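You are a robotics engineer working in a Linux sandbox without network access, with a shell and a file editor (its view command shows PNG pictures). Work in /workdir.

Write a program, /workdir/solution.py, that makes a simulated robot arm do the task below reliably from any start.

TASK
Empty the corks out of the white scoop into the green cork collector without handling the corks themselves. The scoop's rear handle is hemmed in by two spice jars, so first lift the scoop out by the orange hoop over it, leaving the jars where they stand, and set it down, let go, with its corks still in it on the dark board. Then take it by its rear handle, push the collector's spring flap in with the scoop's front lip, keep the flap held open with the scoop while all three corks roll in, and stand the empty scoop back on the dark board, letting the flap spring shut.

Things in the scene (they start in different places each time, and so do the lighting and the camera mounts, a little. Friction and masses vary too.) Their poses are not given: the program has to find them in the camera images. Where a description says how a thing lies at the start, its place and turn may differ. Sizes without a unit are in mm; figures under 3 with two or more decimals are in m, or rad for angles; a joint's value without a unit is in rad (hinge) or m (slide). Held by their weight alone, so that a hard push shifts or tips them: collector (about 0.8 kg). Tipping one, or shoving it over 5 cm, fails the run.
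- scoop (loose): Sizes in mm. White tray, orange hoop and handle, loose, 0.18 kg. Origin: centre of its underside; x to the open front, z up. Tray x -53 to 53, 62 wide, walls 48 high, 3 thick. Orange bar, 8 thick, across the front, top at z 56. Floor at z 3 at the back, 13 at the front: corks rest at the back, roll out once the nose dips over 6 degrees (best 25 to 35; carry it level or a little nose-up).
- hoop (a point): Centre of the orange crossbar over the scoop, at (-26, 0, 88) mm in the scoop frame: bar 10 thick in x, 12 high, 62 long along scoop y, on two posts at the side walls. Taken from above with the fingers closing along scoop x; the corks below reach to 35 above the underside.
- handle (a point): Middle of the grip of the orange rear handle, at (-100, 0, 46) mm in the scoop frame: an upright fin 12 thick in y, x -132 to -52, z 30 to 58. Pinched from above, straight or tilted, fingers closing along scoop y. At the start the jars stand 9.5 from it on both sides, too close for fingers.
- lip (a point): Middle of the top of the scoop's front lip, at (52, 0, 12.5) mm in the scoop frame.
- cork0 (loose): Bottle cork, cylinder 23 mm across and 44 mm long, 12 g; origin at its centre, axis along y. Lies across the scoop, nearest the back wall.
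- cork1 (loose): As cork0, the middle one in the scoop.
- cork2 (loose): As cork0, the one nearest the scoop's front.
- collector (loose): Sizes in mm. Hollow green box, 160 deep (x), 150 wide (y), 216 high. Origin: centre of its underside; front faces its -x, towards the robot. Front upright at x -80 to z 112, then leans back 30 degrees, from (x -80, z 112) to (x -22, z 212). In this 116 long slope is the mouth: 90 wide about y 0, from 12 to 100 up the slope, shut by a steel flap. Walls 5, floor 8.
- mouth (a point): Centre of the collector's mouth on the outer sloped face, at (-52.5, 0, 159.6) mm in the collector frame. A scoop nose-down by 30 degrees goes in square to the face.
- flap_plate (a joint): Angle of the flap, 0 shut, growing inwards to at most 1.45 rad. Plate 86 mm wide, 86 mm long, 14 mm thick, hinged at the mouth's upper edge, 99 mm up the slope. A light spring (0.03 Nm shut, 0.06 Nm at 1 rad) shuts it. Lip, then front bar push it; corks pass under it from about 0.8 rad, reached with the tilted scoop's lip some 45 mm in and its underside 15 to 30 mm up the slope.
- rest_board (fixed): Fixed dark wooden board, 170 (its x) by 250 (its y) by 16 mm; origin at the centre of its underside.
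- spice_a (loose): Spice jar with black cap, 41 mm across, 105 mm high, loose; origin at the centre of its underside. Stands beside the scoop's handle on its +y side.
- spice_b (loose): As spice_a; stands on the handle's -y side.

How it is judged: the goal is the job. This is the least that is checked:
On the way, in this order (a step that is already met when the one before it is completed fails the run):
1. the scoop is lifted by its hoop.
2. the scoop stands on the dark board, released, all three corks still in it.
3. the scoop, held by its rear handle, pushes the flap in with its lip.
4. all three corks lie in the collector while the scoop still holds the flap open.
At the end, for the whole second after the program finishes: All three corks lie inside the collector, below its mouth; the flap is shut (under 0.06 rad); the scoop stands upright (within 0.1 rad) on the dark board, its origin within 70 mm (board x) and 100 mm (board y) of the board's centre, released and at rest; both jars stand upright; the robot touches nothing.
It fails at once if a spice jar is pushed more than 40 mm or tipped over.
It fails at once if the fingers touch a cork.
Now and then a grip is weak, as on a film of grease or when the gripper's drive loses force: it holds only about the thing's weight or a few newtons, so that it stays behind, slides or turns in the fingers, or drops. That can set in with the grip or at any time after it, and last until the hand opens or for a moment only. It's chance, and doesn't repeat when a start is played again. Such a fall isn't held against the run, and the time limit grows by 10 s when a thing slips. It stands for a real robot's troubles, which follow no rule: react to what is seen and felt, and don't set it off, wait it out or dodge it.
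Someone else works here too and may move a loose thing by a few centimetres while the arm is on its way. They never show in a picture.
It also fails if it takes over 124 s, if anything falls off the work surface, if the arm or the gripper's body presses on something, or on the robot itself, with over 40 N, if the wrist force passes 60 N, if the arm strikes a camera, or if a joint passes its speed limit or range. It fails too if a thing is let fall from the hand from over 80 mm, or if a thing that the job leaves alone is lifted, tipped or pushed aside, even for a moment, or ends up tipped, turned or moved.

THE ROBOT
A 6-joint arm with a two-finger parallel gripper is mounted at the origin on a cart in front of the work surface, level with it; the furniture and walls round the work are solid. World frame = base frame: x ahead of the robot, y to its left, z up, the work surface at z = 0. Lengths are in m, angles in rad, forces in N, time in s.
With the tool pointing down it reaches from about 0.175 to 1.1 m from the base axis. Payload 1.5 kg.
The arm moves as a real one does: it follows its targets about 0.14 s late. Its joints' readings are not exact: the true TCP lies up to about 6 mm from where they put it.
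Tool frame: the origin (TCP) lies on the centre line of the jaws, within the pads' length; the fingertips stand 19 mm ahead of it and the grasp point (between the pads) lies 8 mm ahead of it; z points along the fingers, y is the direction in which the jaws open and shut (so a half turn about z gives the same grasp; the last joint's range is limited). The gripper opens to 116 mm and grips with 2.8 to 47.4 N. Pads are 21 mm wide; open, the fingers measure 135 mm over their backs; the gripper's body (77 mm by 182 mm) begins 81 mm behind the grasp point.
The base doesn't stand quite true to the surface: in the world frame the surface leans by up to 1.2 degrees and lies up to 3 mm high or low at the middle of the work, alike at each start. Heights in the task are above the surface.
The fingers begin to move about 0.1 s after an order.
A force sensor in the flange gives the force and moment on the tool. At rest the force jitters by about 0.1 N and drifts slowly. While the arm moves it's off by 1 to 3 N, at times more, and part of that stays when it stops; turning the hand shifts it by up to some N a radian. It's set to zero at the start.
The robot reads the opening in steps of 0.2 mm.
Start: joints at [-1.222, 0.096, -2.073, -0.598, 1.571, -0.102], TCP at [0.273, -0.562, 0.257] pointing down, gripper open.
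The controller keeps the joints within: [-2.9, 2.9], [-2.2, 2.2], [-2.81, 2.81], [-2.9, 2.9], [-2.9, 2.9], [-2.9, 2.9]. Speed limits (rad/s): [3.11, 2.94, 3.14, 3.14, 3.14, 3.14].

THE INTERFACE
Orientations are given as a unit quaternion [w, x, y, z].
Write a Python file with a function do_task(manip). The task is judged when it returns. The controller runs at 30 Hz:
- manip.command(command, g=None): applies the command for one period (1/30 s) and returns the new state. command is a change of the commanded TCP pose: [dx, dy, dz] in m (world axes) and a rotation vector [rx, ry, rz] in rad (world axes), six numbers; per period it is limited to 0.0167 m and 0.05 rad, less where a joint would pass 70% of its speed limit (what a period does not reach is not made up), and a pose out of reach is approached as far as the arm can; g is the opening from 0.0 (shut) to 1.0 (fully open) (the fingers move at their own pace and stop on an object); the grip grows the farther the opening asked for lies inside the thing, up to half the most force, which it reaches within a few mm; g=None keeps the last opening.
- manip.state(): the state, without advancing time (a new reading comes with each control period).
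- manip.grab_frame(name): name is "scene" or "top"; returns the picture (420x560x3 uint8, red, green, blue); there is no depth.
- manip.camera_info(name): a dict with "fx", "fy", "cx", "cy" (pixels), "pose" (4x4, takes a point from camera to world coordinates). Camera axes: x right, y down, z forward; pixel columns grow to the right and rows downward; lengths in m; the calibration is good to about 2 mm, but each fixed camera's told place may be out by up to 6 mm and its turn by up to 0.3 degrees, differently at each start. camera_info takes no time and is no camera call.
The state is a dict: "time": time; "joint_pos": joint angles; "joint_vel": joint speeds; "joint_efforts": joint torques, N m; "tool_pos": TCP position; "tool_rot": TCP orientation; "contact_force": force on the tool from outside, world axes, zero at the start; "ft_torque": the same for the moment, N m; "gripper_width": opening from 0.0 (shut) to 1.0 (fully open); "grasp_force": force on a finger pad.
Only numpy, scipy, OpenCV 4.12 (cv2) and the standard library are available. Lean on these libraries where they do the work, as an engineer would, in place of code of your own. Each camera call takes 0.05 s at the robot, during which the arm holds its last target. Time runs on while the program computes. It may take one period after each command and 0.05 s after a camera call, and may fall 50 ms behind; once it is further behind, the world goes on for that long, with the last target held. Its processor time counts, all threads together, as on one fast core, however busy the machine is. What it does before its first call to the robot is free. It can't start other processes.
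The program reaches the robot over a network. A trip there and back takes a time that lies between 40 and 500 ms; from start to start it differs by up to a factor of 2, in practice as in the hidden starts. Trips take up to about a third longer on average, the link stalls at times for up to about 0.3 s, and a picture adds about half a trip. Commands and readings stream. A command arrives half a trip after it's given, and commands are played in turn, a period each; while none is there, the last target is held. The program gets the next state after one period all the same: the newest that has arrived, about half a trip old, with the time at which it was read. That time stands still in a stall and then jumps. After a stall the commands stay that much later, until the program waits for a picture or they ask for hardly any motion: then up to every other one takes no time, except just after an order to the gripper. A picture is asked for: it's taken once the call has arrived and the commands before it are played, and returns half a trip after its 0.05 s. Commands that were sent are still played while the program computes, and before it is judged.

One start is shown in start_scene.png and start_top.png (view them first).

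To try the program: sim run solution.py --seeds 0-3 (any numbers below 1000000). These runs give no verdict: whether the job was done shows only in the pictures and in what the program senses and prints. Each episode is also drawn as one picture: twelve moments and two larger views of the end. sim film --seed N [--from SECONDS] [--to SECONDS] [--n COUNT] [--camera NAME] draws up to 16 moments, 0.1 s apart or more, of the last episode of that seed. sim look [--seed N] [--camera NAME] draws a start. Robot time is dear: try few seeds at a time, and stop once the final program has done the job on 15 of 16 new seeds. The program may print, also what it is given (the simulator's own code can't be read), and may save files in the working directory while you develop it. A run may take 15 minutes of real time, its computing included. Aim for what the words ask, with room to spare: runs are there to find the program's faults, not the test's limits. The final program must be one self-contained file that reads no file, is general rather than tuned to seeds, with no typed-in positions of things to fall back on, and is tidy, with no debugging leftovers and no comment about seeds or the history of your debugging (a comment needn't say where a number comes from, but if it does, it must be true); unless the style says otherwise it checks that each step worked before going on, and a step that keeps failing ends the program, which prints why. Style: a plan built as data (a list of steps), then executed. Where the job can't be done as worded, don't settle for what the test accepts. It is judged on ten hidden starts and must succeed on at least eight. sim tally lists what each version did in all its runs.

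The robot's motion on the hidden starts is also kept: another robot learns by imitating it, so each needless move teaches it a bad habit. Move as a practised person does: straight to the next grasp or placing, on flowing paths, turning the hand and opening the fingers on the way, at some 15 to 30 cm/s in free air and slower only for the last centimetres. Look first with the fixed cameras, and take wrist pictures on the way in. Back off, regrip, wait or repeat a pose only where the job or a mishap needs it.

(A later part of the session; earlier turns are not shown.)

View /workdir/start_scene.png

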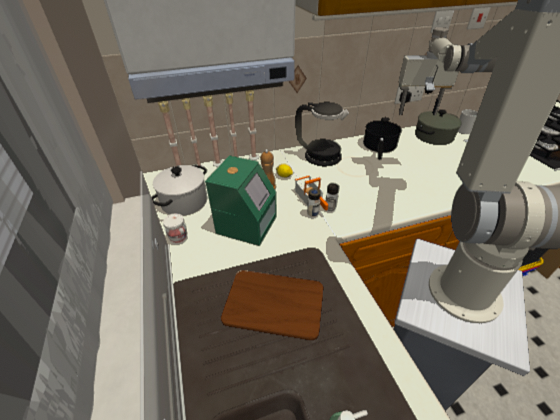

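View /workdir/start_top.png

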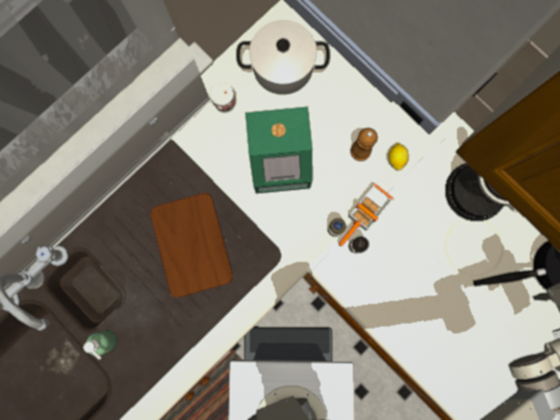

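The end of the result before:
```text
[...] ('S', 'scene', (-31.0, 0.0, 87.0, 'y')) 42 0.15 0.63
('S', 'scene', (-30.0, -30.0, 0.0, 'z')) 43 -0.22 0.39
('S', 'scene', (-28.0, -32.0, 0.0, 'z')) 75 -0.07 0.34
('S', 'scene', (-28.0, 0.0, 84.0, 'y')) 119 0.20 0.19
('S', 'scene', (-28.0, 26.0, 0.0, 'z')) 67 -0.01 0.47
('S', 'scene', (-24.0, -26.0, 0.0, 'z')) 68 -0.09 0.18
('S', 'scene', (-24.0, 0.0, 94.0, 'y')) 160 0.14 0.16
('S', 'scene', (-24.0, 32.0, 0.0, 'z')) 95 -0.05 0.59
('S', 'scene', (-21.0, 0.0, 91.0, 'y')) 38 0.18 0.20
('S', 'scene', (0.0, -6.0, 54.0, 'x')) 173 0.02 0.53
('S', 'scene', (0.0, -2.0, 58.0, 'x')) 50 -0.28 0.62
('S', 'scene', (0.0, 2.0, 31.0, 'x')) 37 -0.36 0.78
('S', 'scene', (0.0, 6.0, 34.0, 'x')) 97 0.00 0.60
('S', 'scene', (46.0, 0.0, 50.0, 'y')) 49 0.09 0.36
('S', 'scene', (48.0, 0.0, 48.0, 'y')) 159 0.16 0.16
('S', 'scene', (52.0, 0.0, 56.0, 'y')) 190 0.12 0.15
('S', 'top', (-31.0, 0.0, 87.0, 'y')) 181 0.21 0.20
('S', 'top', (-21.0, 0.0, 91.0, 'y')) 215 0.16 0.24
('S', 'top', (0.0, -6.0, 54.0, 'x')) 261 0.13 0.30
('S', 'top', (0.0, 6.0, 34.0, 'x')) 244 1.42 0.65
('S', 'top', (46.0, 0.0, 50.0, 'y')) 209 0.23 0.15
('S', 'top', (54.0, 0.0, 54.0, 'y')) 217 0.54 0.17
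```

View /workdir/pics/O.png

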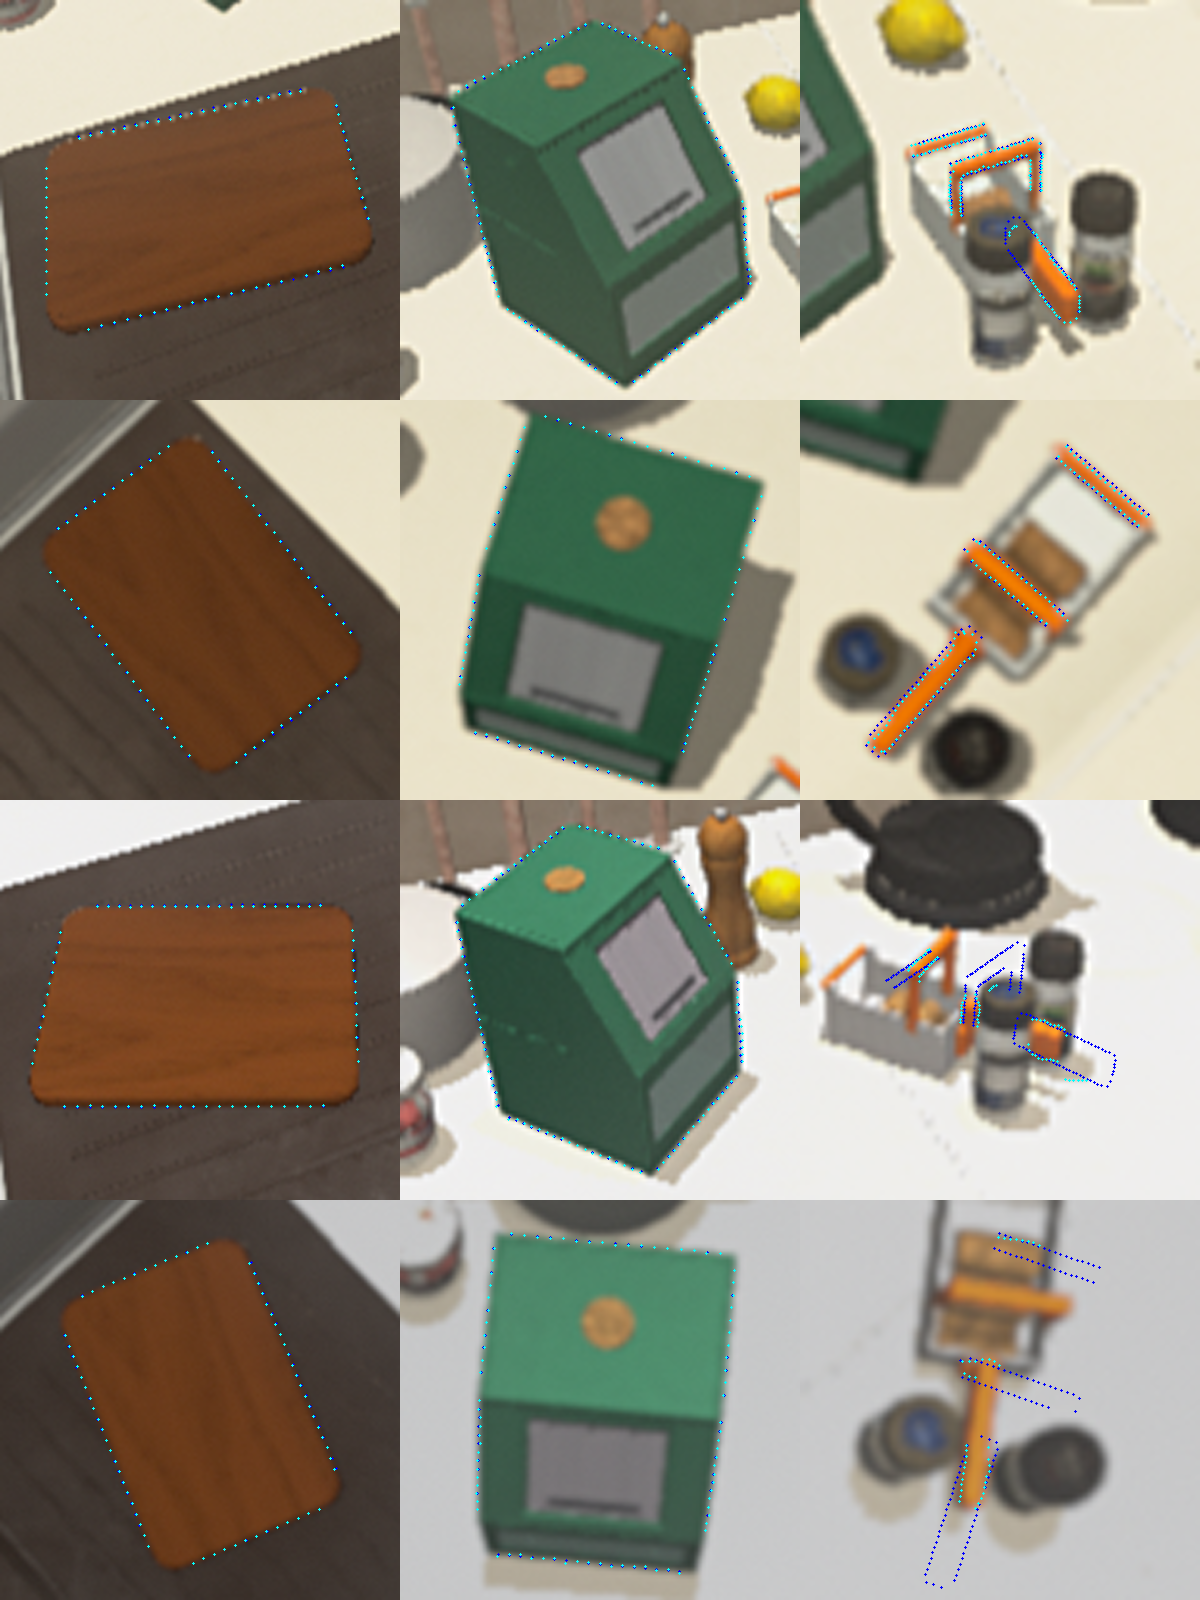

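```bash
cd /workdir; python3 - <<'E'
s=open('vision.py').read()
a=s.index('def blob_pose'); b=s.index('    best = None')
s=s[:a]+'''def blob_pose(view, hues, saturation, height, size):
    """Centre and turn of the coloured patch that is most like a rectangle of `size` from above."""
    mask = cv2.inRange(cv2.cvtColor(view.image, cv2.COLOR_RGB2HSV), (hues[0], saturation, 15), (hues[1], 255, 255))
    mask = cv2.morphologyEx(mask, cv2.MORPH_OPEN, np.ones((3, 3)))
'''+s[b:]
s=s.replace("blob_pose(top, BOARD, 30,","blob_pose(top, (4, 20), 120,").replace("blob_pose(top, COLLECTOR, 5,","blob_pose(top, (55, 90), 60,")
s=s.replace("poses = [guess @ pose(yaw=turn) for turn in turns]","poses = [guess @ pose(model.middle, turn) @ pose(-model.middle) for turn in turns]")
s=s.replace("margin * MM)])\n","margin * MM)])\n        self.middle = self.edges[:, 0].mean(axis=0)\n")
s=s.replace("pose((spot[0], spot[1], z)), grid(0.07, 0.005)","pose((*(spot - SCOOP.middle)[:2], z)), grid(0.06, 0.005)")
s=s.replace("(46, 54), (-31, 31)","(45.5, 53.5), (-31, 31)")
open('vision.py','w').write(s)
E
export OMP_NUM_THREADS=1; python3 tv.py
cat > arm.py <<'E'

PERIOD = 1 / 30
MAX_OPENING = 0.116
TURN_RATE = 1.1


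def blend(A, B, share):
    """The pose that lies `share` of the way from A to B."""
    T = twist(np.r_[0, 0, 0, share * cv2.Rodrigues(B[:3, :3] @ A[:3, :3].T)[0].ravel()]) @ A
    T[:3, 3] = A[:3, 3] + share * (B[:3, 3] - A[:3, 3])
    return T


def difference(A, B):
    """Shift and rotation vector, in world axes, that lead from A to B."""
    return np.r_[B[:3, 3] - A[:3, 3], Rotation.from_matrix(B[:3, :3] @ A[:3, :3].T).as_rotvec()]


def trajectory(start, route, ease):
    """One pose per period along a route of (pose, speed), its corners and ends eased over `ease` s."""
    poses, times = [start], [0.0]
    for T, speed in route:
        d = difference(poses[-1], T)
        times.append(times[-1] + max(np.linalg.norm(d[:3]) / speed, np.linalg.norm(d[3:]) / TURN_RATE, 1e-4))
        poses.append(T)
    poses = np.array(poses)
    quats = Rotation.from_matrix(poses[:, :3, :3]).as_quat()
    quats[1:] *= np.cumprod(np.sign((quats[1:] * quats[:-1]).sum(axis=1)))[:, None]
    window = np.hanning(round(ease / PERIOD) + 2)[1:-1]
    ticks = np.arange(2 - len(window), np.ceil(times[-1] / PERIOD) + len(window)) * PERIOD
    smooth = np.array([np.convolve(np.interp(ticks, times, column), window / window.sum(), "valid")
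                       for column in np.c_[poses[:, :3, 3], quats].T]).T
    path = np.tile(np.eye(4), (len(smooth), 1, 1))
    path[:, :3, :3], path[:, :3, 3] = Rotation.from_quat(smooth[:, 3:]).as_matrix(), smooth[:, :3]
    return path


class Arm:
    def __init__(self, manip):
        self.manip, self.state = manip, manip.state()
        self.target = self.tcp

    @property
    def tcp(self):
        T = pose(self.state["tool_pos"])
        T[:3, :3] = Rotation.from_quat(np.roll(self.state["tool_rot"], -1)).as_matrix()
        return T

    def send(self, T, opening=None):
        g = None if opening is None else opening / MAX_OPENING
        self.state = self.manip.command(difference(self.target, T), g)
        self.target = T

    def hold(self, seconds, opening=None):
        for _ in range(round(seconds / PERIOD)):
            self.send(self.target, opening)

    def move(self, route, frame=np.eye(4), opening=None, ease=0.5, stop=None):
        for T in trajectory(self.target @ frame, route, ease) @ inv(frame):
            self.send(T, opening)
            if stop and stop():
                return True
        return False
E
cat > rec.py <<'E'

import pickle as _p, time as _t
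class Rec:
    def __init__(s,m): s.m=m; s.log=[]; s.frames=[]; s.marks=[]; s.infos={n:m.camera_info(n) for n in ('scene','top')}
    def state(s): return s.m.state()
    def camera_info(s,n): return s.m.camera_info(n)
    def command(s,c,g=None):
        st=s.m.command(c,g); s.log.append((np.array(c),g,st)); return st
    def grab_frame(s,n):
        im=s.m.grab_frame(n); s.frames.append((n,im,s.m.state(),len(s.log))); return im
    def save(s):
        f='data/r_%.5f.pkl'%s.infos['top']['pose'][0,3]
        _p.dump(dict(log=s.log,frames=s.frames,infos=s.infos,marks=s.marks),open(f,'wb')); print(f)
_do=do_task
def do_task(m):
    np.set_printoptions(precision=1,suppress=True,linewidth=200)
    r=Rec(m)
    try: _do(r)
    finally: r.save()
E
cat > exp1.py <<'E'

def do_task(m):
    arm=Arm(m)
    cams={n:m.camera_info(n)['pose'] for n in CAMERAS}
    def look(): return [View(m.grab_frame(n),m.camera_info(n),cams[n]) for n in CAMERAS]
    def sh(n,T): print(n,'t=%.1f'%arm.state['time'],T[:3,3]*1e3,Rotation.from_matrix(T[:3,:3]).as_euler('ZYX',degrees=True))
    V=look(); surf,(board,col,sc)=first_look(V)
    cams={n:v.pose for n,v in zip(CAMERAS,V)}
    for n,T in zip(('board','col','scoop'),(board,col,sc)): sh(n,T)
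    DOWN=twist([0,0,0,np.pi,0,0]); TIP=pose((0,0,-0.008))
    hoop=pose((-.026,0,.087),-np.pi/2)@DOWN@TIP
    handle=pose((-.094,0,.044),0,-30*DEG)@DOWN@TIP
    up=lambda T,h:pose((0,0,h))@T
    def see(T,spread=np.r_[[.01]*3,[.1]*3]):
        V=look(); T2,q=search(V,SCOOP,T,grid(.012,.003,(-.006,0,.006)),[0]); T2,qq=refine(V,SCOOP,T2,spread); print('  seen',round(q,2),np.round(qq,2)*100,difference(T,T2)*np.r_[[1e3]*3,[1/DEG]*3]); return T2,V
    arm.move([(up(sc@hoop,.11),.3),(up(sc@hoop,.05),.2)],opening=.05,ease=.7); arm.hold(.15)
    see(sc)
    arm.move([(sc@hoop,.08)]); arm.hold(.9,0); print('width',arm.state['gripper_width']*116,arm.state['grasp_force'])
    see(sc)
    G=inv(hoop)
    rest=board@pose((0,0,.016),heading(col)-heading(board))
    arm.move([(up(sc,.13),.15),(col@pose((-.2,0,.13)),.25),(up(rest,.07),.25),(up(rest,.012),.12)],G,ease=.6); arm.hold(.5)
    T,_=see(arm.tcp@G)
    f0=arm.state['contact_force'][2]
    print(arm.move([(up(rest,-.008),.015)],G,ease=.2,stop=lambda:arm.state['contact_force'][2]-f0>3))
    arm.hold(.6); sh('set',arm.tcp@G)
    arm.hold(.6,.05)
    sc,_=see(rest)
    arm.move([(up(arm.target,.045),.12),(up(sc@handle,.06),.2)],opening=.05); arm.hold(.15)
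    sc,_=see(sc)
    arm.move([(sc@handle,.08)]); arm.hold(.9,0); print('width',arm.state['gripper_width']*116,arm.state['grasp_force'])
    G=inv(handle)
    see(sc)
    def mouth(depth,s,dip): return col@pose((-.08,0,.112),0,30*DEG)@pose((depth,0,s),0,(dip-30)*DEG)@pose((-.053,0,0))
    pre=pose(-.045*col[:3,0])@mouth(0,.025,-3)
    arm.move([(up(sc,.03)@pose(dip=-3*DEG),.08),(pre@pose((-.02,.1,-.01)),.25),(pre,.15)],G,ease=.6); arm.hold(.5)
    T,V=see(arm.tcp@G)
    col2,q=refine(V,COLLECTOR,col,np.r_[[.01]*3,[.1]*3]); print(q,difference(col,col2)*np.r_[[1e3]*3,[1/DEG]*3])
    G=G@inv(arm.tcp@G)@pose(T[:3,3]-(arm.tcp@G)[:3,3])@(arm.tcp@G)
    route=[(mouth(-.005,.023,0),.08),(mouth(.010,.028,3),.05),(mouth(.025,.026,15),.035),(mouth(.04,.023,27),.035),(mouth(.052,.022,32),.035)]
    f0=arm.state['contact_force']
    print(arm.move(route,G,ease=.4,stop=lambda:np.linalg.norm(arm.state['contact_force']-f0)>9))
    arm.hold(1.2)
    see(arm.tcp@G)
    arm.move([(mouth(-.02,.026,28),.1),(pre@pose((-.02,.1,0)),.2),(up(rest,.07),.25),(up(rest,.012),.12)],G,ease=.6); arm.hold(.5)
    T,_=see(arm.tcp@G)
    f0=arm.state['contact_force'][2]
    print(arm.move([(up(rest,-.008),.015)],G,ease=.2,stop=lambda:arm.state['contact_force'][2]-f0>3))
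    arm.hold(.6); sh('set',arm.tcp@G)
    arm.hold(.6,.05)
    arm.move([(up(arm.target,.07),.12)]); see(rest)
E
cat vision.py arm.py exp1.py rec.py > dev.py; sim run dev.py --seeds 1
```

```text
0 0.34s [array([550., 301.,  -3., 128.]), array([703.,  10.,  -1., -17.]), array([559., -99.,  -1., -41.])]
     [-0.8   0.06 -0.76  0.43 -0.91 -0.13  0.88  0.36 -0.84 -0.65  0.49  0.34 -0.84 -0.42 -0.23]
     ['1.00/0.22/0.28', '1.00/0.25/0.13', '1.00/-0.10/0.22', '1.00/0.04/0.17', '0.90/0.13/0.28', '0.92/0.38/0.35']
1 0.31s [array([486., 265.,  -5., 117.]), array([711.,  69.,  -3.,  16.]), array([ 506., -265.,   -1.,  -22.])]
     [ 0.07  0.15 -1.81  0.02  0.16 -0.01  1.26 -0.87 -1.12  1.06  1.14  0.02 -1.52 -0.67  0.03]
     ['0.99/0.29/0.30', '0.99/0.17/0.15', '1.00/0.04/0.24', '1.00/0.02/0.13', '0.78/-0.06/0.45', '0.77/0.59/0.57']
2 0.33s [array([492., 329.,  -5., 105.]), array([691.,  29.,  -2., -14.]), array([ 467., -211.,   -3.,  -47.])]
     [-0.43 -1.25 -1.39  1.04 -0.42  0.12  0.42  0.18 -0.66 -0.5   0.36 -0.01 -1.65 -0.51 -0.87]
     ['1.00/0.22/0.18', '1.00/0.25/0.22', '0.99/-0.09/0.21', '1.00/0.03/0.17', '0.85/0.11/0.19', '0.83/0.38/0.55']
3 0.32s [array([490., 327.,  -6., 109.]), array([701.,  42.,  -2.,   3.]), array([ 562., -242.,    1.,  -18.])]
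     [ 0.21  0.08 -0.23 -0.15  0.07  0.09  0.1  -0.46 -1.46  0.45 -0.02  0.04 -1.06 -1.09 -0.3 ]
     ['0.97/0.35/0.43', '1.00/0.25/0.18', '1.00/-0.08/0.21', '1.00/0.09/0.17', '0.80/-0.12/0.50', '0.79/0.51/0.58']
4 0.32s [array([525., 294.,  -4., 109.]), array([710., 106.,  -2., -14.]), array([ 536., -196.,    1.,  -27.])]
     [ 0.08  0.84 -0.39 -0.52  0.48  0.85  0.71 -0.69 -1.59  0.36  0.42 -0.82 -0.87 -0.97 -0.22]
     ['0.97/0.33/0.34', '1.00/0.18/0.11', '0.98/-0.13/0.27', '0.82/0.29/0.70', '0.76/0.04/0.48', '0.79/0.50/0.67']
5 0.31s [array([497., 296.,  -3., 105.]), array([703.,  59.,  -1.,  -7.]), array([ 457., -146.,    1.,  -34.])]
     [ 0.14  0.53  0.04 -0.65  0.88  0.6   0.2  -0.4  -1.05  0.65  0.08 -0.95 -0.44 -0.79  0.23]
     ['0.93/0.41/0.43', '1.00/0.23/0.15', '0.95/-0.19/0.44', '0.86/-0.18/0.69', '0.79/0.17/0.54', '0.90/0.47/0.35']
6 0.31s [array([501., 336.,  -4., 115.]), array([713.,  24.,  -0.,  -4.]), array([ 571., -259.,    1.,   -8.])]
     [ 0.24  0.48 -0.09 -0.28  0.17 -0.19  0.26 -0.47 -0.86  0.54 -0.02  0.2  -0.4  -0.72 -0.47]
     ['1.00/0.24/0.27', '1.00/0.20/0.13', '1.00/-0.13/0.21', '1.00/0.03/0.23', '0.79/0.03/0.48', '0.82/0.43/0.58']
7 0.31s [array([466., 317.,  -5., 131.]), array([700.,  47.,  -1.,  -9.]), array([ 496., -209.,   -0.,  -32.])]
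     [-0.54 -0.32 -0.43  0.39 -0.74 -0.26  0.4   0.28 -1.05 -0.43  0.13  0.44 -1.03 -0.82 -0.36]
     ['0.78/0.37/0.57', '1.00/0.12/0.09', '1.00/-0.12/0.27', '0.77/0.23/0.50', '0.75/0.09/0.48', '0.80/0.49/0.54']
8 0.23s [array([547., 295.,  -1., 116.]), array([712.,  93.,   0.,  10.]), array([ 456., -211.,    2.,  -37.])]
     [ 0.22  0.6   0.03 -0.64  0.22 -0.34  0.19 -0.38 -0.2   0.7   0.08  0.21  0.15 -0.58 -0.23]
     ['0.96/0.34/0.29', '1.00/0.12/0.09', '0.86/-0.20/0.44', '0.70/-0.50/0.75', '0.77/0.08/0.45', '0.79/0.48/0.64']
9 0.24s [array([522., 274.,  -2., 135.]), array([704.,  65.,  -1.,  10.]), array([ 475., -238.,    0.,  -53.])]
     [-0.99 -0.05 -0.22  0.42 -0.59 -0.15  0.51  0.73 -0.74 -0.74  0.03  0.02 -0.53 -0.47 -0.1 ]
     ['0.97/0.34/0.35', '1.00/0.23/0.17', '0.99/-0.14/0.36', '0.89/-0.18/0.56', '0.88/0.16/0.36', '0.94/0.41/0.37']
10 0.24s [array([497., 279.,  -4., 132.]), array([726.,  39.,  -2., -12.]), array([ 501., -191.,   -2.,  -35.])]
     [-0.22  0.38 -0.53  0.03 -0.14 -0.01  0.69 -0.34 -1.62  0.22  0.37  0.05 -1.13 -0.39 -0.44]
     ['1.00/0.20/0.32', '1.00/0.18/0.11', '1.00/-0.06/0.17', '1.00/0.14/0.16', '0.77/-0.01/0.41', '0.97/0.40/0.33']
11 0.23s [array([442., 268.,  -4., 108.]), array([688.,  24.,  -2., -16.]), array([ 492., -213.,    0.,  -27.])]
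     [ 0.25  0.28 -0.45 -0.36 -0.03  0.35  0.35 -0.65 -1.23  0.5   0.51 -0.07 -0.94 -0.85  0.28]
     ['1.00/0.31/0.23', '1.00/0.27/0.20', '0.99/-0.09/0.21', '1.00/-0.05/0.23', '0.82/0.09/0.34', '0.80/0.48/0.54']
seed 1: ran (38.5 s, 0.28 s of it while the program computed)
  peaks (forces smoothed over 0.04 s; joint_speed as a share of its limit): {'wrist_N': 39.15, 'joint_speed': 0.68}
  printed:
    board t=0.0 [485.6 264.5  -4.7] [117.2   0.4   0.2]
    col t=0.0 [710.9  68.7  -3.4] [15.6  0.1 -0.4]
    scoop t=0.0 [ 506.3 -264.8   -0.9] [-22.4  -0.1  -0.4]
      seen 0.72 [75. 70.] [-0.2 -4.6 -1.1 -2.8  0.2  0. ]
    width 9.745319772453026 23.68898570537567
      seen 0.52 [68. 33.] [-0.1 -4.7 -0.4 -1.3 -0.3 -1.7]
      seen 0.57 [79. 50.] [  4.8  -3.  -11.5   6.   -0.4   1.1]
    True
    set t=13.5 [490.9 266.7  14.7] [15.7 -0.8 -0.3]
      seen 0.54 [75. 47.] [ 9.5 -0.7 -8.7  7.6 -0.7  1.6]
      seen 0.83 [85. 91.] [-7.1  8.8 12.5 -1.9  1.4 -0.2]
    width 11.967936562661611 17.38232731819153
      seen 0.87 [79. 93.] [ 1.2  0.7  2.7  1.4 -0.5  0.1]
      seen 0.91 [82. 89.] [ 0.  -4.4 -9.4 -4.6  2.6 -0.3]
    [np.float64(1.0), np.float64(0.9)] [ 0.3 -0.2 -0.3 -0.1 -0.1  0. ]
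    False
      seen 0.29 [63.  6.] [-1.4  3.1 -5.9 -1.9  7.8 -0.3]
      seen 0.72 [79. 82.] [-6.2  6.1 -3.1  0.3  7.3 -0.1]
    False
    set t=34.7 [492.6 265.9   5.1] [15.6 -0.2 -0.4]
      seen 0.93 [88. 89.] [ 6.9 11.8  2.2  4.   0.4  0.7]
    data/r_0.35478.pkl
seed 1 drawn, picture: /workdir/pics/film_15_1.png
1 run
```

View /workdir/pics/film_15_1.png

```bash
cd /workdir; cat > show.py <<'E'
import pickle,sys,cv2,numpy as np
from scipy.spatial.transform import Rotation as R
d=pickle.load(open(sys.argv[1],'rb'))
ims=[]
for n,im,st,k in d['frames'][2:]:
    i=d['infos'][n];T=i['pose'];p=(st['tool_pos']+[.03,0,-.03]-T[:3,3])@T[:3,:3];u=p[:2]/p[2]*i['fx']+[i['cx'],i['cy']]
    c=cv2.resize(cv2.getRectSubPix(im,(110,110),tuple(u.round()+.5)),(300,300),interpolation=cv2.INTER_CUBIC)
    cv2.putText(c,'%s %.1f'%(n,st['time']),(3,14),0,.5,(255,0,255),1);ims.append(c)
while len(ims)%5: ims.append(ims[0]*0)
cv2.imwrite('pics/F.png',np.vstack([np.hstack(ims[i:i+5]) for i in range(0,len(ims),5)])[...,::-1])
L=d['log'];t=np.array([s['time'] for _,_,s in L]);g=lambda k:np.array([s[k] for _,_,s in L])
Rt=R.from_quat(np.roll(g('tool_rot'),-1,1))
cmd=np.cumsum([c[:3] for c,_,_ in L],0)+d['frames'][0][2]['tool_pos']
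P=[('F',np.clip(g('contact_force'),-6,8)),('M',np.clip(g('ft_torque'),-.6,.6)),('pos',g('tool_pos')),('err mm',np.clip((g('tool_pos')-cmd)*1e3,-8,8)),('grip',np.c_[g('grasp_force'),np.clip(g('gripper_width')*116,0,30)]),('q',g('joint_pos'))]
W,H=1600,220;out=np.full((H*len(P),W,3),255,np.uint8)
for j,(n,y) in enumerate(P):
    lo,hi=y.min(),y.max();Y=lambda v:(j*H+H-8-(v-lo)/(hi-lo)*(H-16));X=lambda t_:40+t_/t[-1]*(W-50)
    for s in range(0,int(t[-1])+1,2): cv2.line(out,(int(X(s)),j*H),(int(X(s)),j*H+H),(225,)*3);cv2.putText(out,str(s),(int(X(s)),j*H+H-2),0,.35,(0,0,0))
    for v in np.r_[np.linspace(lo,hi,5),0]: cv2.line(out,(40,int(Y(v))),(W,int(Y(v))),(225,)*3);cv2.putText(out,'%.2f'%v,(0,int(Y(v))),0,.35,(0,0,0))
    for c,col in zip(y.T,[(0,0,255),(0,160,0),(255,0,0),(0,180,180),(200,0,200),(0,0,0)]): cv2.polylines(out,[np.c_[X(t),Y(c)].astype(np.int32)],False,col)
    cv2.putText(out,n,(60,j*H+20),0,.6,(0,0,0))
cv2.imwrite('pics/P.png',out)
E
python3 show.py data/r_0.35478.pkl; cp data/r_0.35478.pkl data/exp1.pkl
```

View /workdir/pics/F.png

View /workdir/pics/P.png

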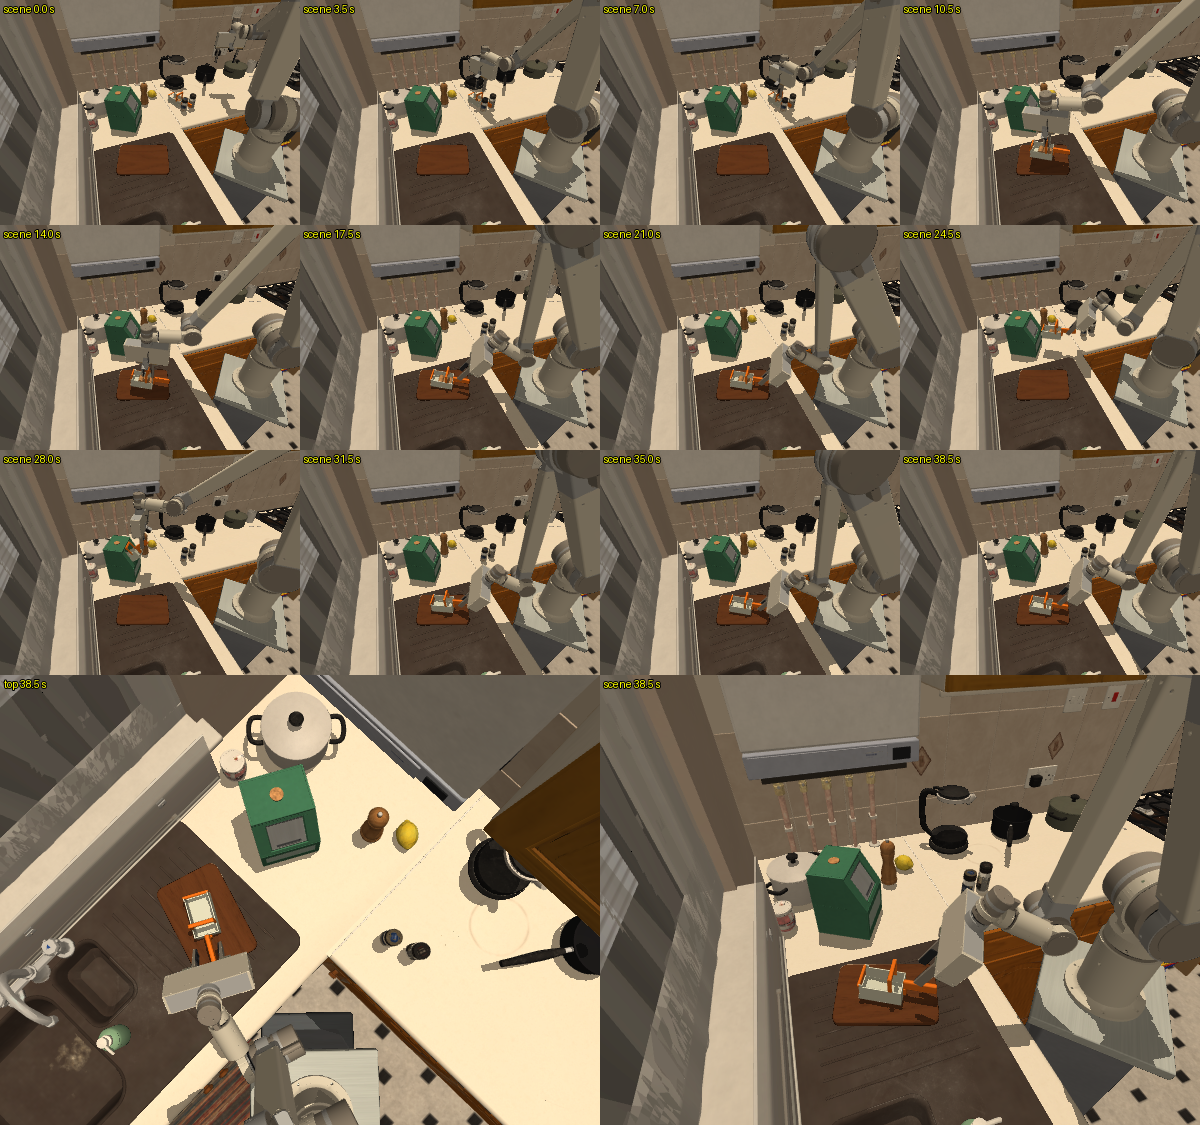

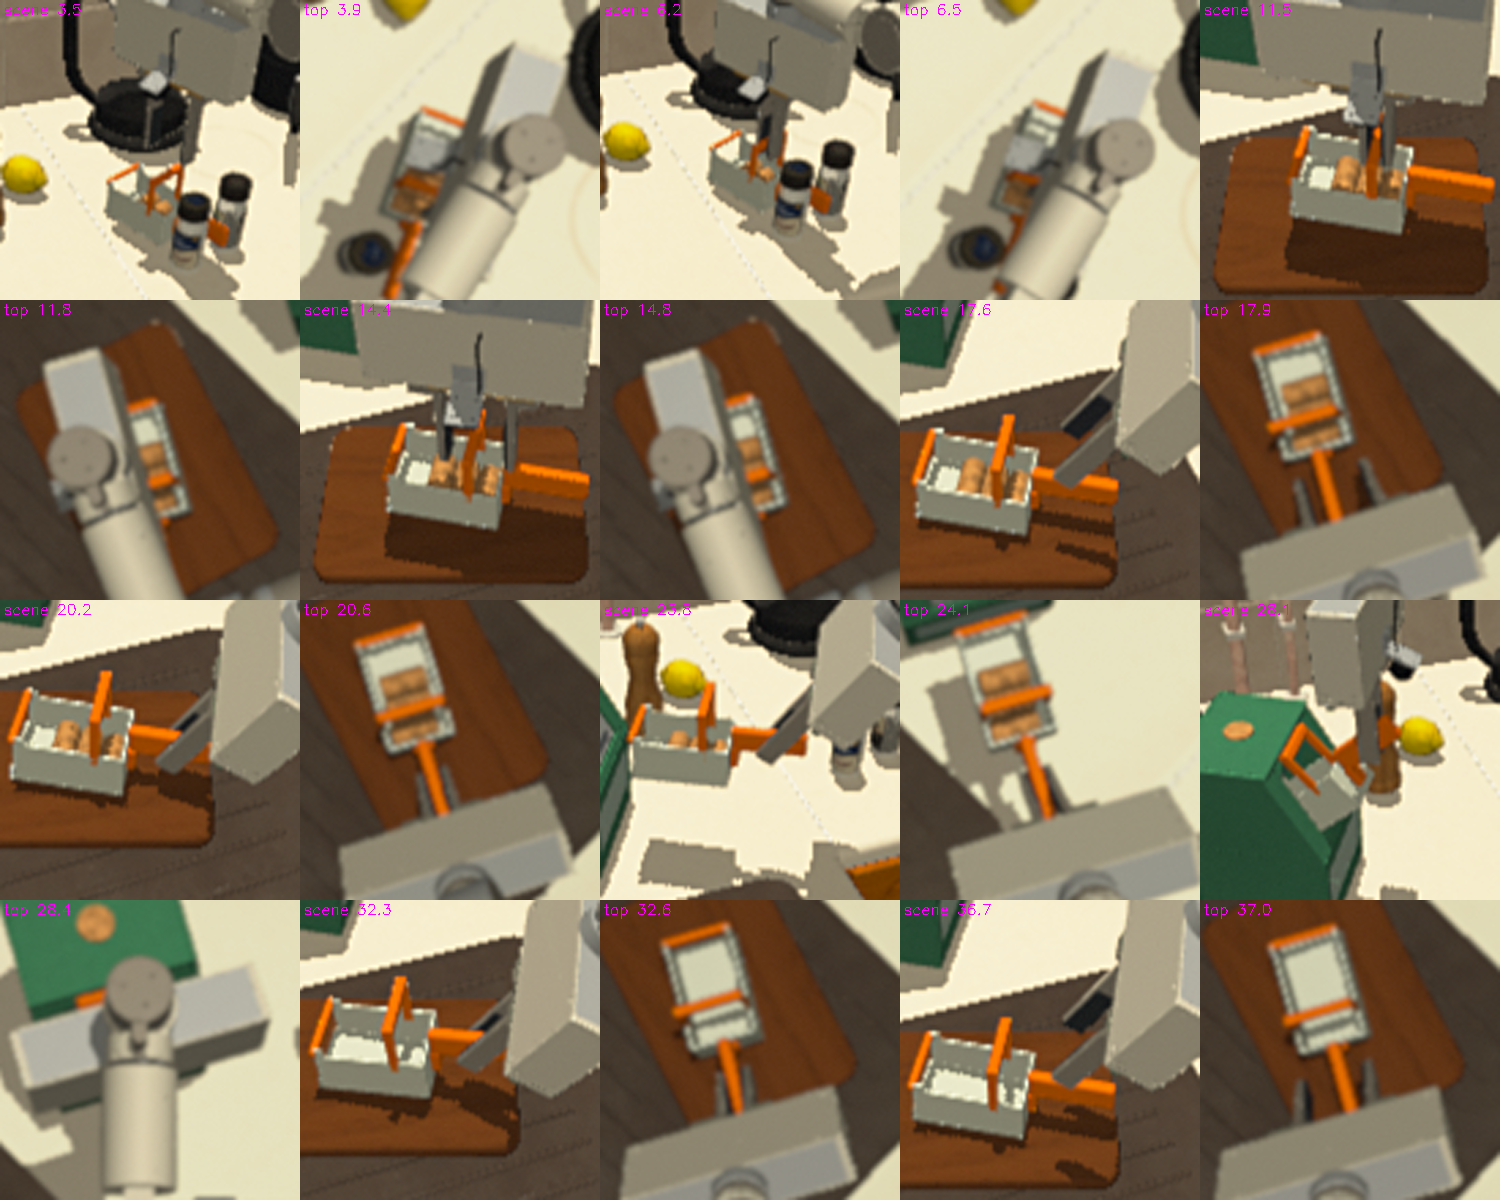

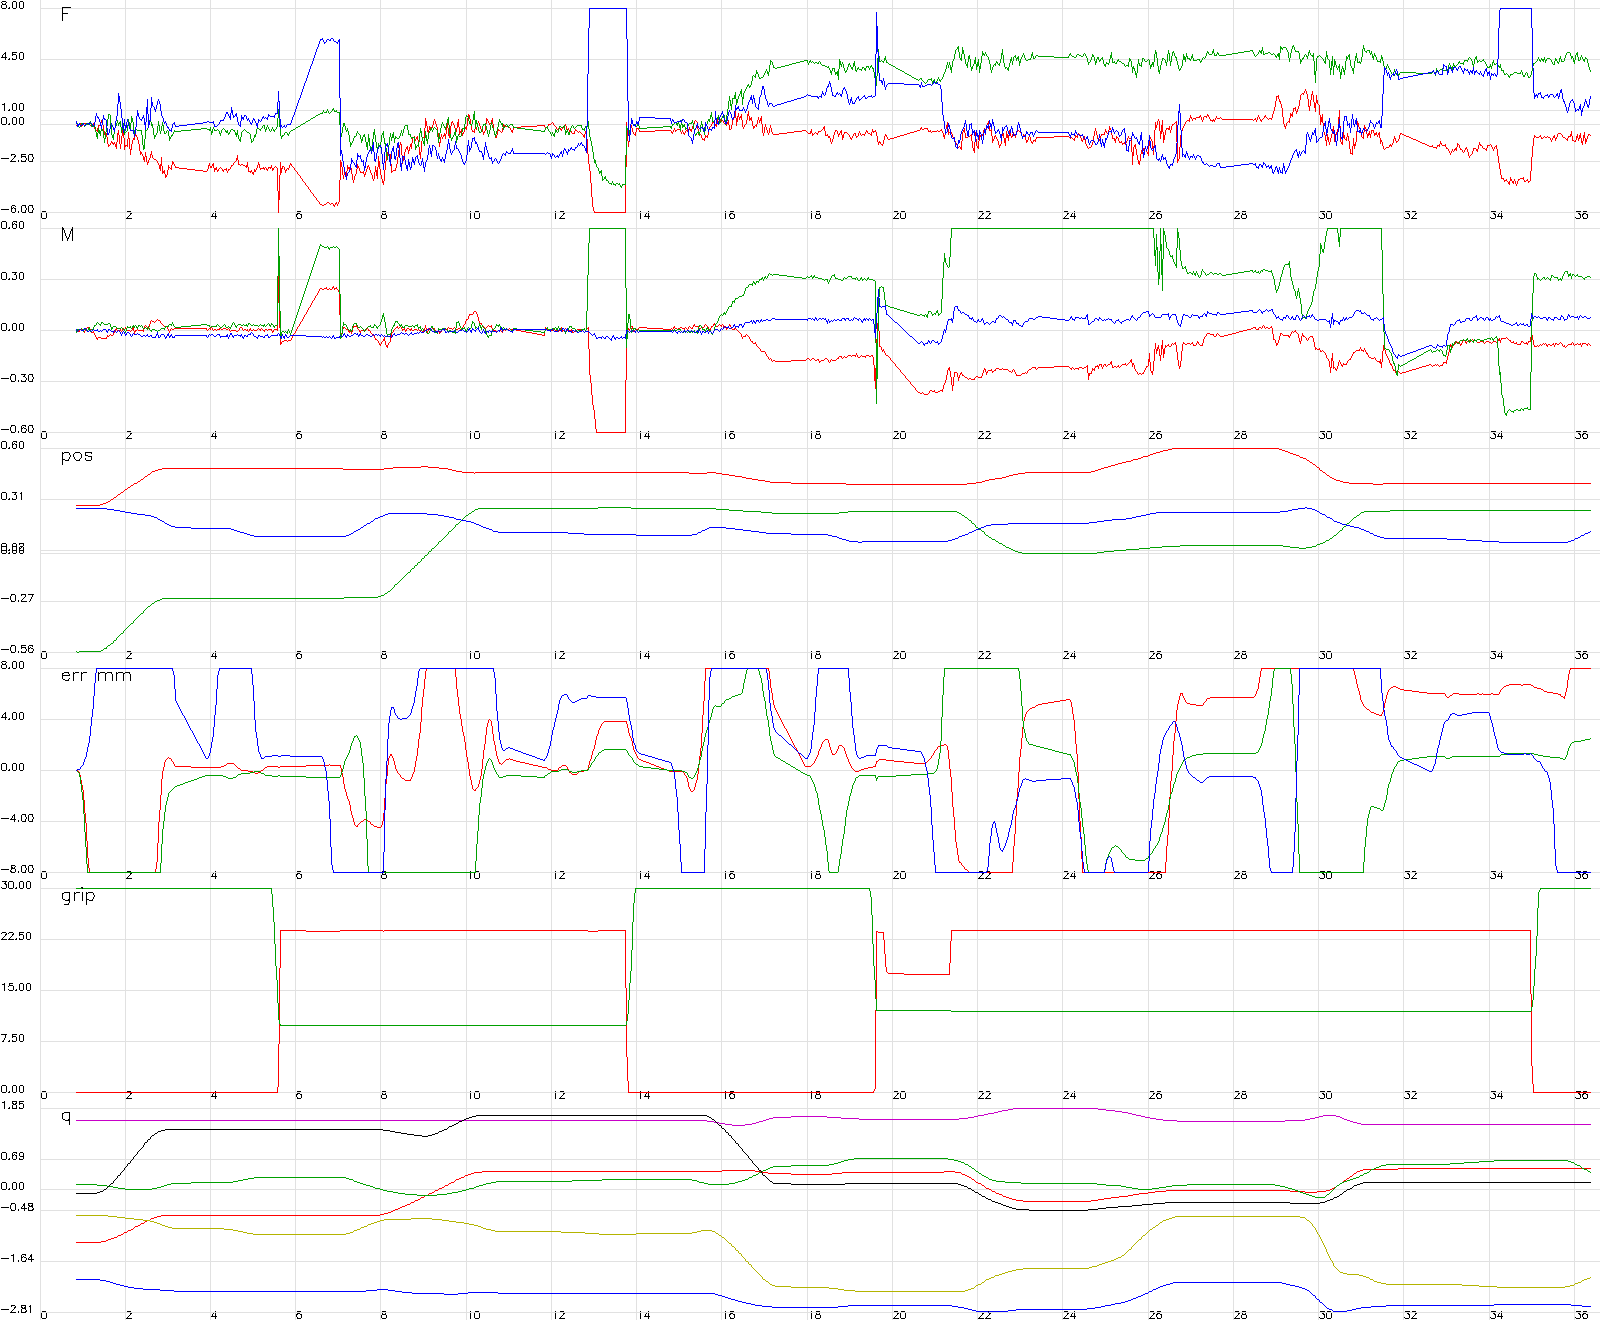

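```bash
cd /workdir; export OMP_NUM_THREADS=1; cat > fk.py <<'E'
import pickle
from vision import *
np.set_printoptions(precision=3,suppress=True,linewidth=200)
d=pickle.load(open('data/exp1.pkl','rb'));L=[s for _,_,s in d['log']]
Q=np.array([s['joint_pos'] for s in L]);P=np.array([s['tool_pos'] for s in L]);R=Rotation.from_quat(np.roll([s['tool_rot'] for s in L],-1,1)).as_matrix()
# position is linear in link vectors given the link rotations
def rots(q):
    Rz=lambda a:Rotation.from_euler('z',a).as_matrix();Ry=lambda a:Rotation.from_euler('y',a).as_matrix()
    r1=Rz(q[0]);return [np.eye(3),r1,r1@Ry(-q[1]),r1@Ry(-q[1]+q[2]*-1),None]
import itertools
for s2,s3,s4 in [(1,-1,1),(-1,1,-1),(1,1,1),(-1,-1,-1),(-1,-1,1),(1,1,-1),(-1,1,1),(1,-1,-1)]:
    A=[]
    for q,r in zip(Q[::5],R[::5]):
        r1=pose(yaw=q[0])[:3,:3];f=lambda a:r1@pose(dip=a)[:3,:3]
        a2=s2*q[1];a3=a2+s3*q[2];a4=a3+s4*q[3]
        A.append(np.c_[[0,0,1],r1[:,:2],f(a2)[:,[0,2]],f(a3)[:,[0,2]],f(a4)[:,[0,2]],r[:,2]])
    A=np.vstack(A);x,res,*_=np.linalg.lstsq(A,P[::5].ravel(),rcond=1e-4);print(s2,s3,s4,x,np.abs(A@x-P[::5].ravel()).max())
t=np.array([s['time'] for s in L])
for a,b in((12.6,13.3),(19.4,19.7),(20.9,21.5),(31.2,31.6),(33.9,34.4)):
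    for s,p in zip(L,P):
        if a<s['time']<b: print('%.2f'%s['time'],p*1e3,s['contact_force'],s['ft_torque'])
    print()
V=[View(d['frames'][i][1],d['infos'][n],d['infos'][n]['pose']) for i,n in enumerate(CAMERAS)]
for z in (.3,.35,.4,.45,.5,.55): print(z,V[0].on_plane(np.array([[135,85],[298,70.]]),z).ravel(),V[1].project(V[0].on_plane(np.array([[135,85],[298,70.]]),z)).ravel())
E
python3 fk.py
cat > tk.py <<'E'
import pickle
from vision import *
np.set_printoptions(precision=2,suppress=True,linewidth=200)
for k in (1,1.1,1.2,1.4):
  COLLECTOR.mix=np.float32([[-k,1,0]]);o=[];X=[]
  for i in range(12):
    d=pickle.load(open(f'data/s{i}.pkl','rb'))
    V=[View(d[n],d[n+'_i'],d[n+'_i']['pose']) for n in CAMERAS]
    surf,th=first_look(V);X.append(survey.x[:15])
    o.append([v.misfit(v.match(COLLECTOR,th[1],2)[0],th[1]).std() for v in V]+[th[1][0,3]*1e3,th[1][1,3]*1e3])
  print(k);print(np.array(o).T,np.mean(X,0))
E
python3 tk.py
```

```text
1 -1 1 [ 0.287  0.     0.064 -0.     0.473  0.     0.494  0.     0.169  0.222] 8.604228440844963e-16
-1 1 -1 [ 0.683  0.951  0.064  0.069 -0.063  0.36   0.08  -0.406  0.163  0.23 ] 0.07043212239296165
1 1 1 [ 0.341  0.005  0.064  0.913 -0.44   0.803 -0.08  -0.1    0.147  0.179] 0.02741254405809246
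-1 -1 -1 [ 0.479  0.703  0.064 -0.358  0.033 -0.123  0.054 -0.069  0.174  0.206] 0.05337483847203511
-1 -1 1 [ 0.205  0.928  0.065 -0.83   0.879  0.168  0.572  0.248  0.117  0.135] 0.03489736005455571
1 1 -1 [ 0.279  0.06   0.064  0.689 -0.064  0.362 -0.088 -0.133  0.027  0.189] 0.05380234231619116
-1 1 1 [ 0.234  0.877  0.065 -0.09  -0.588  0.866 -0.452 -0.002  0.241  0.146] 0.04324309873358492
1 -1 -1 [ 0.315  0.159  0.064  0.168  0.455  0.114  0.329 -0.042  0.029  0.224] 0.03208256202150253
12.63 [460.384 258.171 112.614] [-0.569 -0.048 -1.307] [ 0.001 -0.002 -0.012]
12.67 [460.437 258.2   112.182] [-0.497 -0.031 -1.456] [ 0.001 -0.    -0.009]
12.70 [460.477 258.21  111.721] [-0.635 -0.069 -1.25 ] [-0.003  0.001 -0.011]
12.73 [460.508 258.227 111.252] [-0.678 -0.311 -1.411] [-0.003  0.004 -0.004]
12.77 [460.514 258.226 110.766] [-0.903 -0.392 -1.483] [ 0.01   0.008 -0.017]
12.80 [460.535 258.239 110.292] [-0.463 -0.131 -1.731] [-0.007 -0.005 -0.007]
12.83 [460.52  258.229 109.783] [-0.503 -0.238 -1.92 ] [ 0.005  0.003 -0.01 ]
12.87 [460.722 258.358 109.509] [-2.563  0.236  5.265] [ 0.016  0.428 -0.007]
12.90 [461.201 258.511 109.481] [-2.804 -0.719  8.711] [-0.24   0.597 -0.016]
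12.93 [461.606 258.696 109.449] [-4.364 -1.251 12.853] [-0.341  0.837 -0.025]
12.97 [461.996 258.857 109.427] [-5.496 -1.673 16.634] [-0.428  1.066 -0.033]
13.00 [462.359 259.018 109.405] [-6.36 -2.62 19.84] [-0.488  1.243 -0.02 ]
13.03 [462.738 259.17  109.389] [-7.441 -2.459 23.411] [-0.564  1.454 -0.033]
13.07 [463.114 259.332 109.369] [-8.282 -2.849 26.653] [-0.628  1.637 -0.048]
13.10 [463.498 259.488 109.354] [-9.402 -2.983 30.192] [-0.7    1.854 -0.043]
13.13 [463.827 259.631 109.325] [-10.182  -3.324  33.672] [-0.751  2.014 -0.043]
13.17 [464.089 259.749 109.316] [-10.908  -3.134  35.481] [-0.78   2.125 -0.052]
13.20 [464.27  259.827 109.319] [-11.316  -3.844  36.398] [-0.803  2.186 -0.035]
13.23 [464.367 259.855 109.311] [-11.21   -3.672  36.618] [-0.804  2.196 -0.048]
13.27 [464.407 259.878 109.311] [-11.755  -3.554  37.025] [-0.856  2.314 -0.048]

19.43 [395.075 239.113  65.555] [-0.616  3.969  1.933] [-0.152  0.311  0.058]
19.47 [395.102 239.111  65.566] [-0.617  3.759  1.908] [-0.156  0.298  0.067]
19.50 [395.119 239.124  65.575] [-0.741  4.036  2.026] [-0.15   0.295  0.055]
19.53 [395.131 239.114  65.57 ] [-0.338  3.856  1.876] [-0.153  0.298  0.063]
19.57 [395.164 239.129  65.589] [-0.552  3.863  1.941] [-0.161  0.291  0.062]
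19.60 [395.182 239.084  65.579] [-0.395  3.038  1.982] [-0.346  0.284 -0.047]
19.63 [395.56  238.757  65.959] [-0.59   2.666  7.675] [-0.101 -0.433  0.048]
19.67 [395.671 239.022  66.399] [-1.335  5.126  4.15 ] [0.085 0.135 0.241]

20.92 [395.395 239.229  65.939] [-0.568  3.131  2.692] [-0.358  0.1   -0.072]
20.95 [395.382 239.233  65.933] [-0.448  2.795  2.719] [-0.364  0.086 -0.059]
20.98 [395.387 239.221  65.929] [-0.491  3.122  2.938] [-0.356  0.098 -0.067]
21.02 [395.38  239.221  65.928] [-0.509  2.83   2.836] [-0.368  0.093 -0.073]
21.05 [395.388 239.228  65.938] [-0.374  3.042  2.856] [-0.37   0.113 -0.07 ]
21.08 [395.385 239.234  65.934] [-0.486  3.198  2.769] [-0.36   0.086 -0.085]
21.12 [395.39  239.237  65.928] [-0.377  2.952  2.678] [-0.358  0.096 -0.074]
21.15 [395.349 239.305  65.942] [-0.322  3.061  2.287] [-0.359  0.1   -0.066]
21.18 [395.394 239.5    66.255] [-0.469  3.136  0.884] [-0.362  0.257 -0.037]
21.22 [395.625 239.83   67.092] [-0.959  3.596 -0.011] [-0.314  0.448  0.001]
21.25 [395.931 240.187  68.48 ] [-0.465  3.63  -0.604] [-0.309  0.401 -0.013]
21.28 [396.11  240.323  70.325] [ 0.131  4.25  -0.498] [-0.252  0.372  0.042]
21.32 [396.071 240.23   72.453] [-0.698  3.896  0.076] [-0.226  0.368  0.063]
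21.35 [395.78  239.955  74.725] [-0.572  4.249 -0.087] [-0.222  0.373  0.061]
21.38 [395.102 239.55   76.815] [-0.542  3.587 -0.853] [-0.293  0.608  0.067]
21.42 [394.233 239.112  79.042] [-0.721  4.261 -0.963] [-0.354  0.764  0.046]
21.45 [393.383 238.437  81.506] [-1.057  4.538 -0.865] [-0.252  0.774  0.132]
21.48 [392.841 237.037  84.145] [-1.164  5.1   -1.529] [-0.252  0.747  0.136]

31.22 [396.289 240.107 115.76 ] [-0.858  4.797  0.281] [-0.161  0.629  0.07 ]
31.25 [396.224 240.239 111.81 ] [-0.439  5.012  0.14 ] [-0.166  0.646  0.059]
31.28 [396.18  240.233 107.926] [-0.396  4.444  0.014] [-0.168  0.638  0.058]
31.32 [396.125 240.19  104.193] [-0.757  4.873 -0.264] [-0.162  0.644  0.066]
31.35 [396.092 240.147 100.706] [-0.556  4.519  0.111] [-0.18   0.652  0.071]
31.38 [396.038 240.09   97.503] [-0.838  4.342  0.043] [-0.183  0.646  0.065]
31.42 [395.99  240.054  94.654] [-0.522  4.324  0.249] [-0.188  0.634  0.054]
31.45 [395.956 240.009  92.203] [-1.273  4.29  -0.183] [-0.176  0.66   0.061]
31.48 [396.007 239.958  90.174] [-1.116  4.741 -0.171] [-0.219  0.72   0.064]
31.52 [396.327 240.031  88.824] [-1.575  4.272  2.892] [-0.089  0.083  0.072]
31.55 [396.866 240.386  88.143] [-1.691  3.882  3.913] [-0.105 -0.107  0.005]
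31.58 [397.369 240.888  87.562] [-1.606  3.818  3.707] [-0.15  -0.117 -0.035]

33.93 [397.664 244.162  69.582] [-1.813  4.142  3.817] [-0.067 -0.058  0.072]
33.97 [397.657 244.153  69.072] [-1.466  3.914  3.352] [-0.066 -0.052  0.073]
34.00 [397.656 244.157  68.581] [-1.41   3.892  3.637] [-0.071 -0.052  0.055]
34.03 [397.659 244.16   68.085] [-1.341  4.1    3.109] [-0.071 -0.059  0.066]
34.07 [397.669 244.151  67.584] [-1.409  3.83   3.521] [-0.08  -0.044  0.058]
34.10 [397.649 244.16   67.084] [-1.772  4.423  3.346] [-0.066 -0.064  0.063]
34.13 [397.661 244.154  66.59 ] [-1.604  4.125  3.517] [-0.068 -0.048  0.06 ]
34.17 [397.646 244.161  66.084] [-1.467  4.185  3.32 ] [-0.071 -0.041  0.076]
34.20 [397.65  244.163  65.586] [-1.929  4.21   3.47 ] [-0.076 -0.05   0.075]
34.23 [397.74  244.187  65.308] [-2.887  3.937  7.668] [-0.052 -0.259  0.088]
34.27 [397.896 244.251  65.259] [-3.149  4.147  8.565] [-0.073 -0.247  0.057]
34.30 [398.057 244.288  65.2  ] [-3.696  3.705 10.86 ] [-0.052 -0.372  0.05 ]
34.33 [398.192 244.307  65.145] [-3.728  3.715 11.314] [-0.05  -0.411  0.052]
34.37 [398.263 244.338  65.075] [-3.873  3.409 12.12 ] [-0.048 -0.477  0.045]

0.3 [ 1.323 -0.195  0.3    0.825 -0.652  0.3  ] [ 370.733 -159.553  587.17    47.073]
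0.35 [ 1.193 -0.09   0.35   0.754 -0.492  0.35 ] [ 329.107 -122.382  528.501   70.921]
0.4 [ 1.062  0.016  0.4    0.682 -0.333  0.4  ] [282.431 -80.702 463.109  97.501]
0.45 [ 0.932  0.121  0.45   0.611 -0.173  0.45 ] [229.728 -33.641 389.768 127.313]
0.5 [ 0.801  0.227  0.5    0.54  -0.013  0.5  ] [169.751  19.917 306.937 160.983]
0.55 [0.671 0.332 0.55  0.469 0.147 0.55 ] [100.88   81.416 212.643 199.311]
1
[[  0.22   0.24   0.21   0.21   0.27   0.44   0.21   0.27   0.44   0.36   0.17   0.21]
 [  0.17   0.13   0.17   0.17   0.7    0.69   0.23   0.5    0.75   0.56   0.16   0.23]
 [703.33 710.88 690.56 701.11 710.37 703.48 713.28 699.79 712.37 703.91 726.35 687.55]
 [ 10.2   68.71  28.6   41.81 106.18  58.71  23.54  47.49  92.76  64.53  38.74  23.88]] [-0.15  0.15 -0.52 -0.02 -0.07  0.07  0.5  -0.23 -1.04  0.18  0.3  -0.04 -0.86 -0.69 -0.22]
1.1
[[  0.22   0.21   0.21   0.2    0.2    0.22   0.17   0.2    0.27   0.22   0.17   0.21]
 [  0.14   0.13   0.13   0.15   0.46   0.61   0.15   0.18   0.59   0.24   0.13   0.2 ]
 [702.95 710.76 690.1  700.68 709.79 704.97 712.92 699.7  712.59 703.77 726.03 687.41]
 [ 10.4   68.81  28.83  41.94 105.75  58.08  23.67  47.42  92.54  64.59  38.87  23.83]] [-0.13  0.14 -0.51 -0.01 -0.06  0.11  0.48 -0.23 -0.97  0.17  0.28 -0.07 -0.81 -0.71 -0.17]
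1.2
[[  0.23   0.2    0.23   0.22   0.18   0.17   0.16   0.18   0.23   0.22   0.17   0.28]
 [  0.13   0.14   0.11   0.14   0.38   0.27   0.13   0.13   0.52   0.17   0.12   0.17]
 [702.78 710.69 689.87 700.49 709.64 705.8  712.79 699.57 713.43 703.75 725.83 687.29]
 [ 10.46  68.83  28.96  41.99 105.77  57.48  23.7   47.41  92.01  64.54  38.95  23.81]] [-0.12  0.13 -0.52 -0.   -0.06  0.14  0.48 -0.24 -0.94  0.15  0.29 -0.07 -0.8  -0.71 -0.16]
1.4
[[  0.26   0.23   0.29   0.25   0.17   0.15   0.16   0.18   0.23   0.24   0.17   0.32]
 [  0.13   0.14   0.11   0.12   0.25   0.15   0.13   0.11   0.2    0.14   0.1    0.16]
 [702.61 710.62 689.62 700.27 709.42 705.89 712.66 699.45 713.62 703.79 725.62 687.28]
 [ 10.51  68.9   29.07  42.03 105.86  57.37  23.7   47.39  91.86  64.47  39.04  23.73]] [-0.12  0.11 -0.53 -0.   -0.05  0.13  0.47 -0.22 -0.87  0.17  0.28 -0.08 -0.77 -0.72 -0.11]
```

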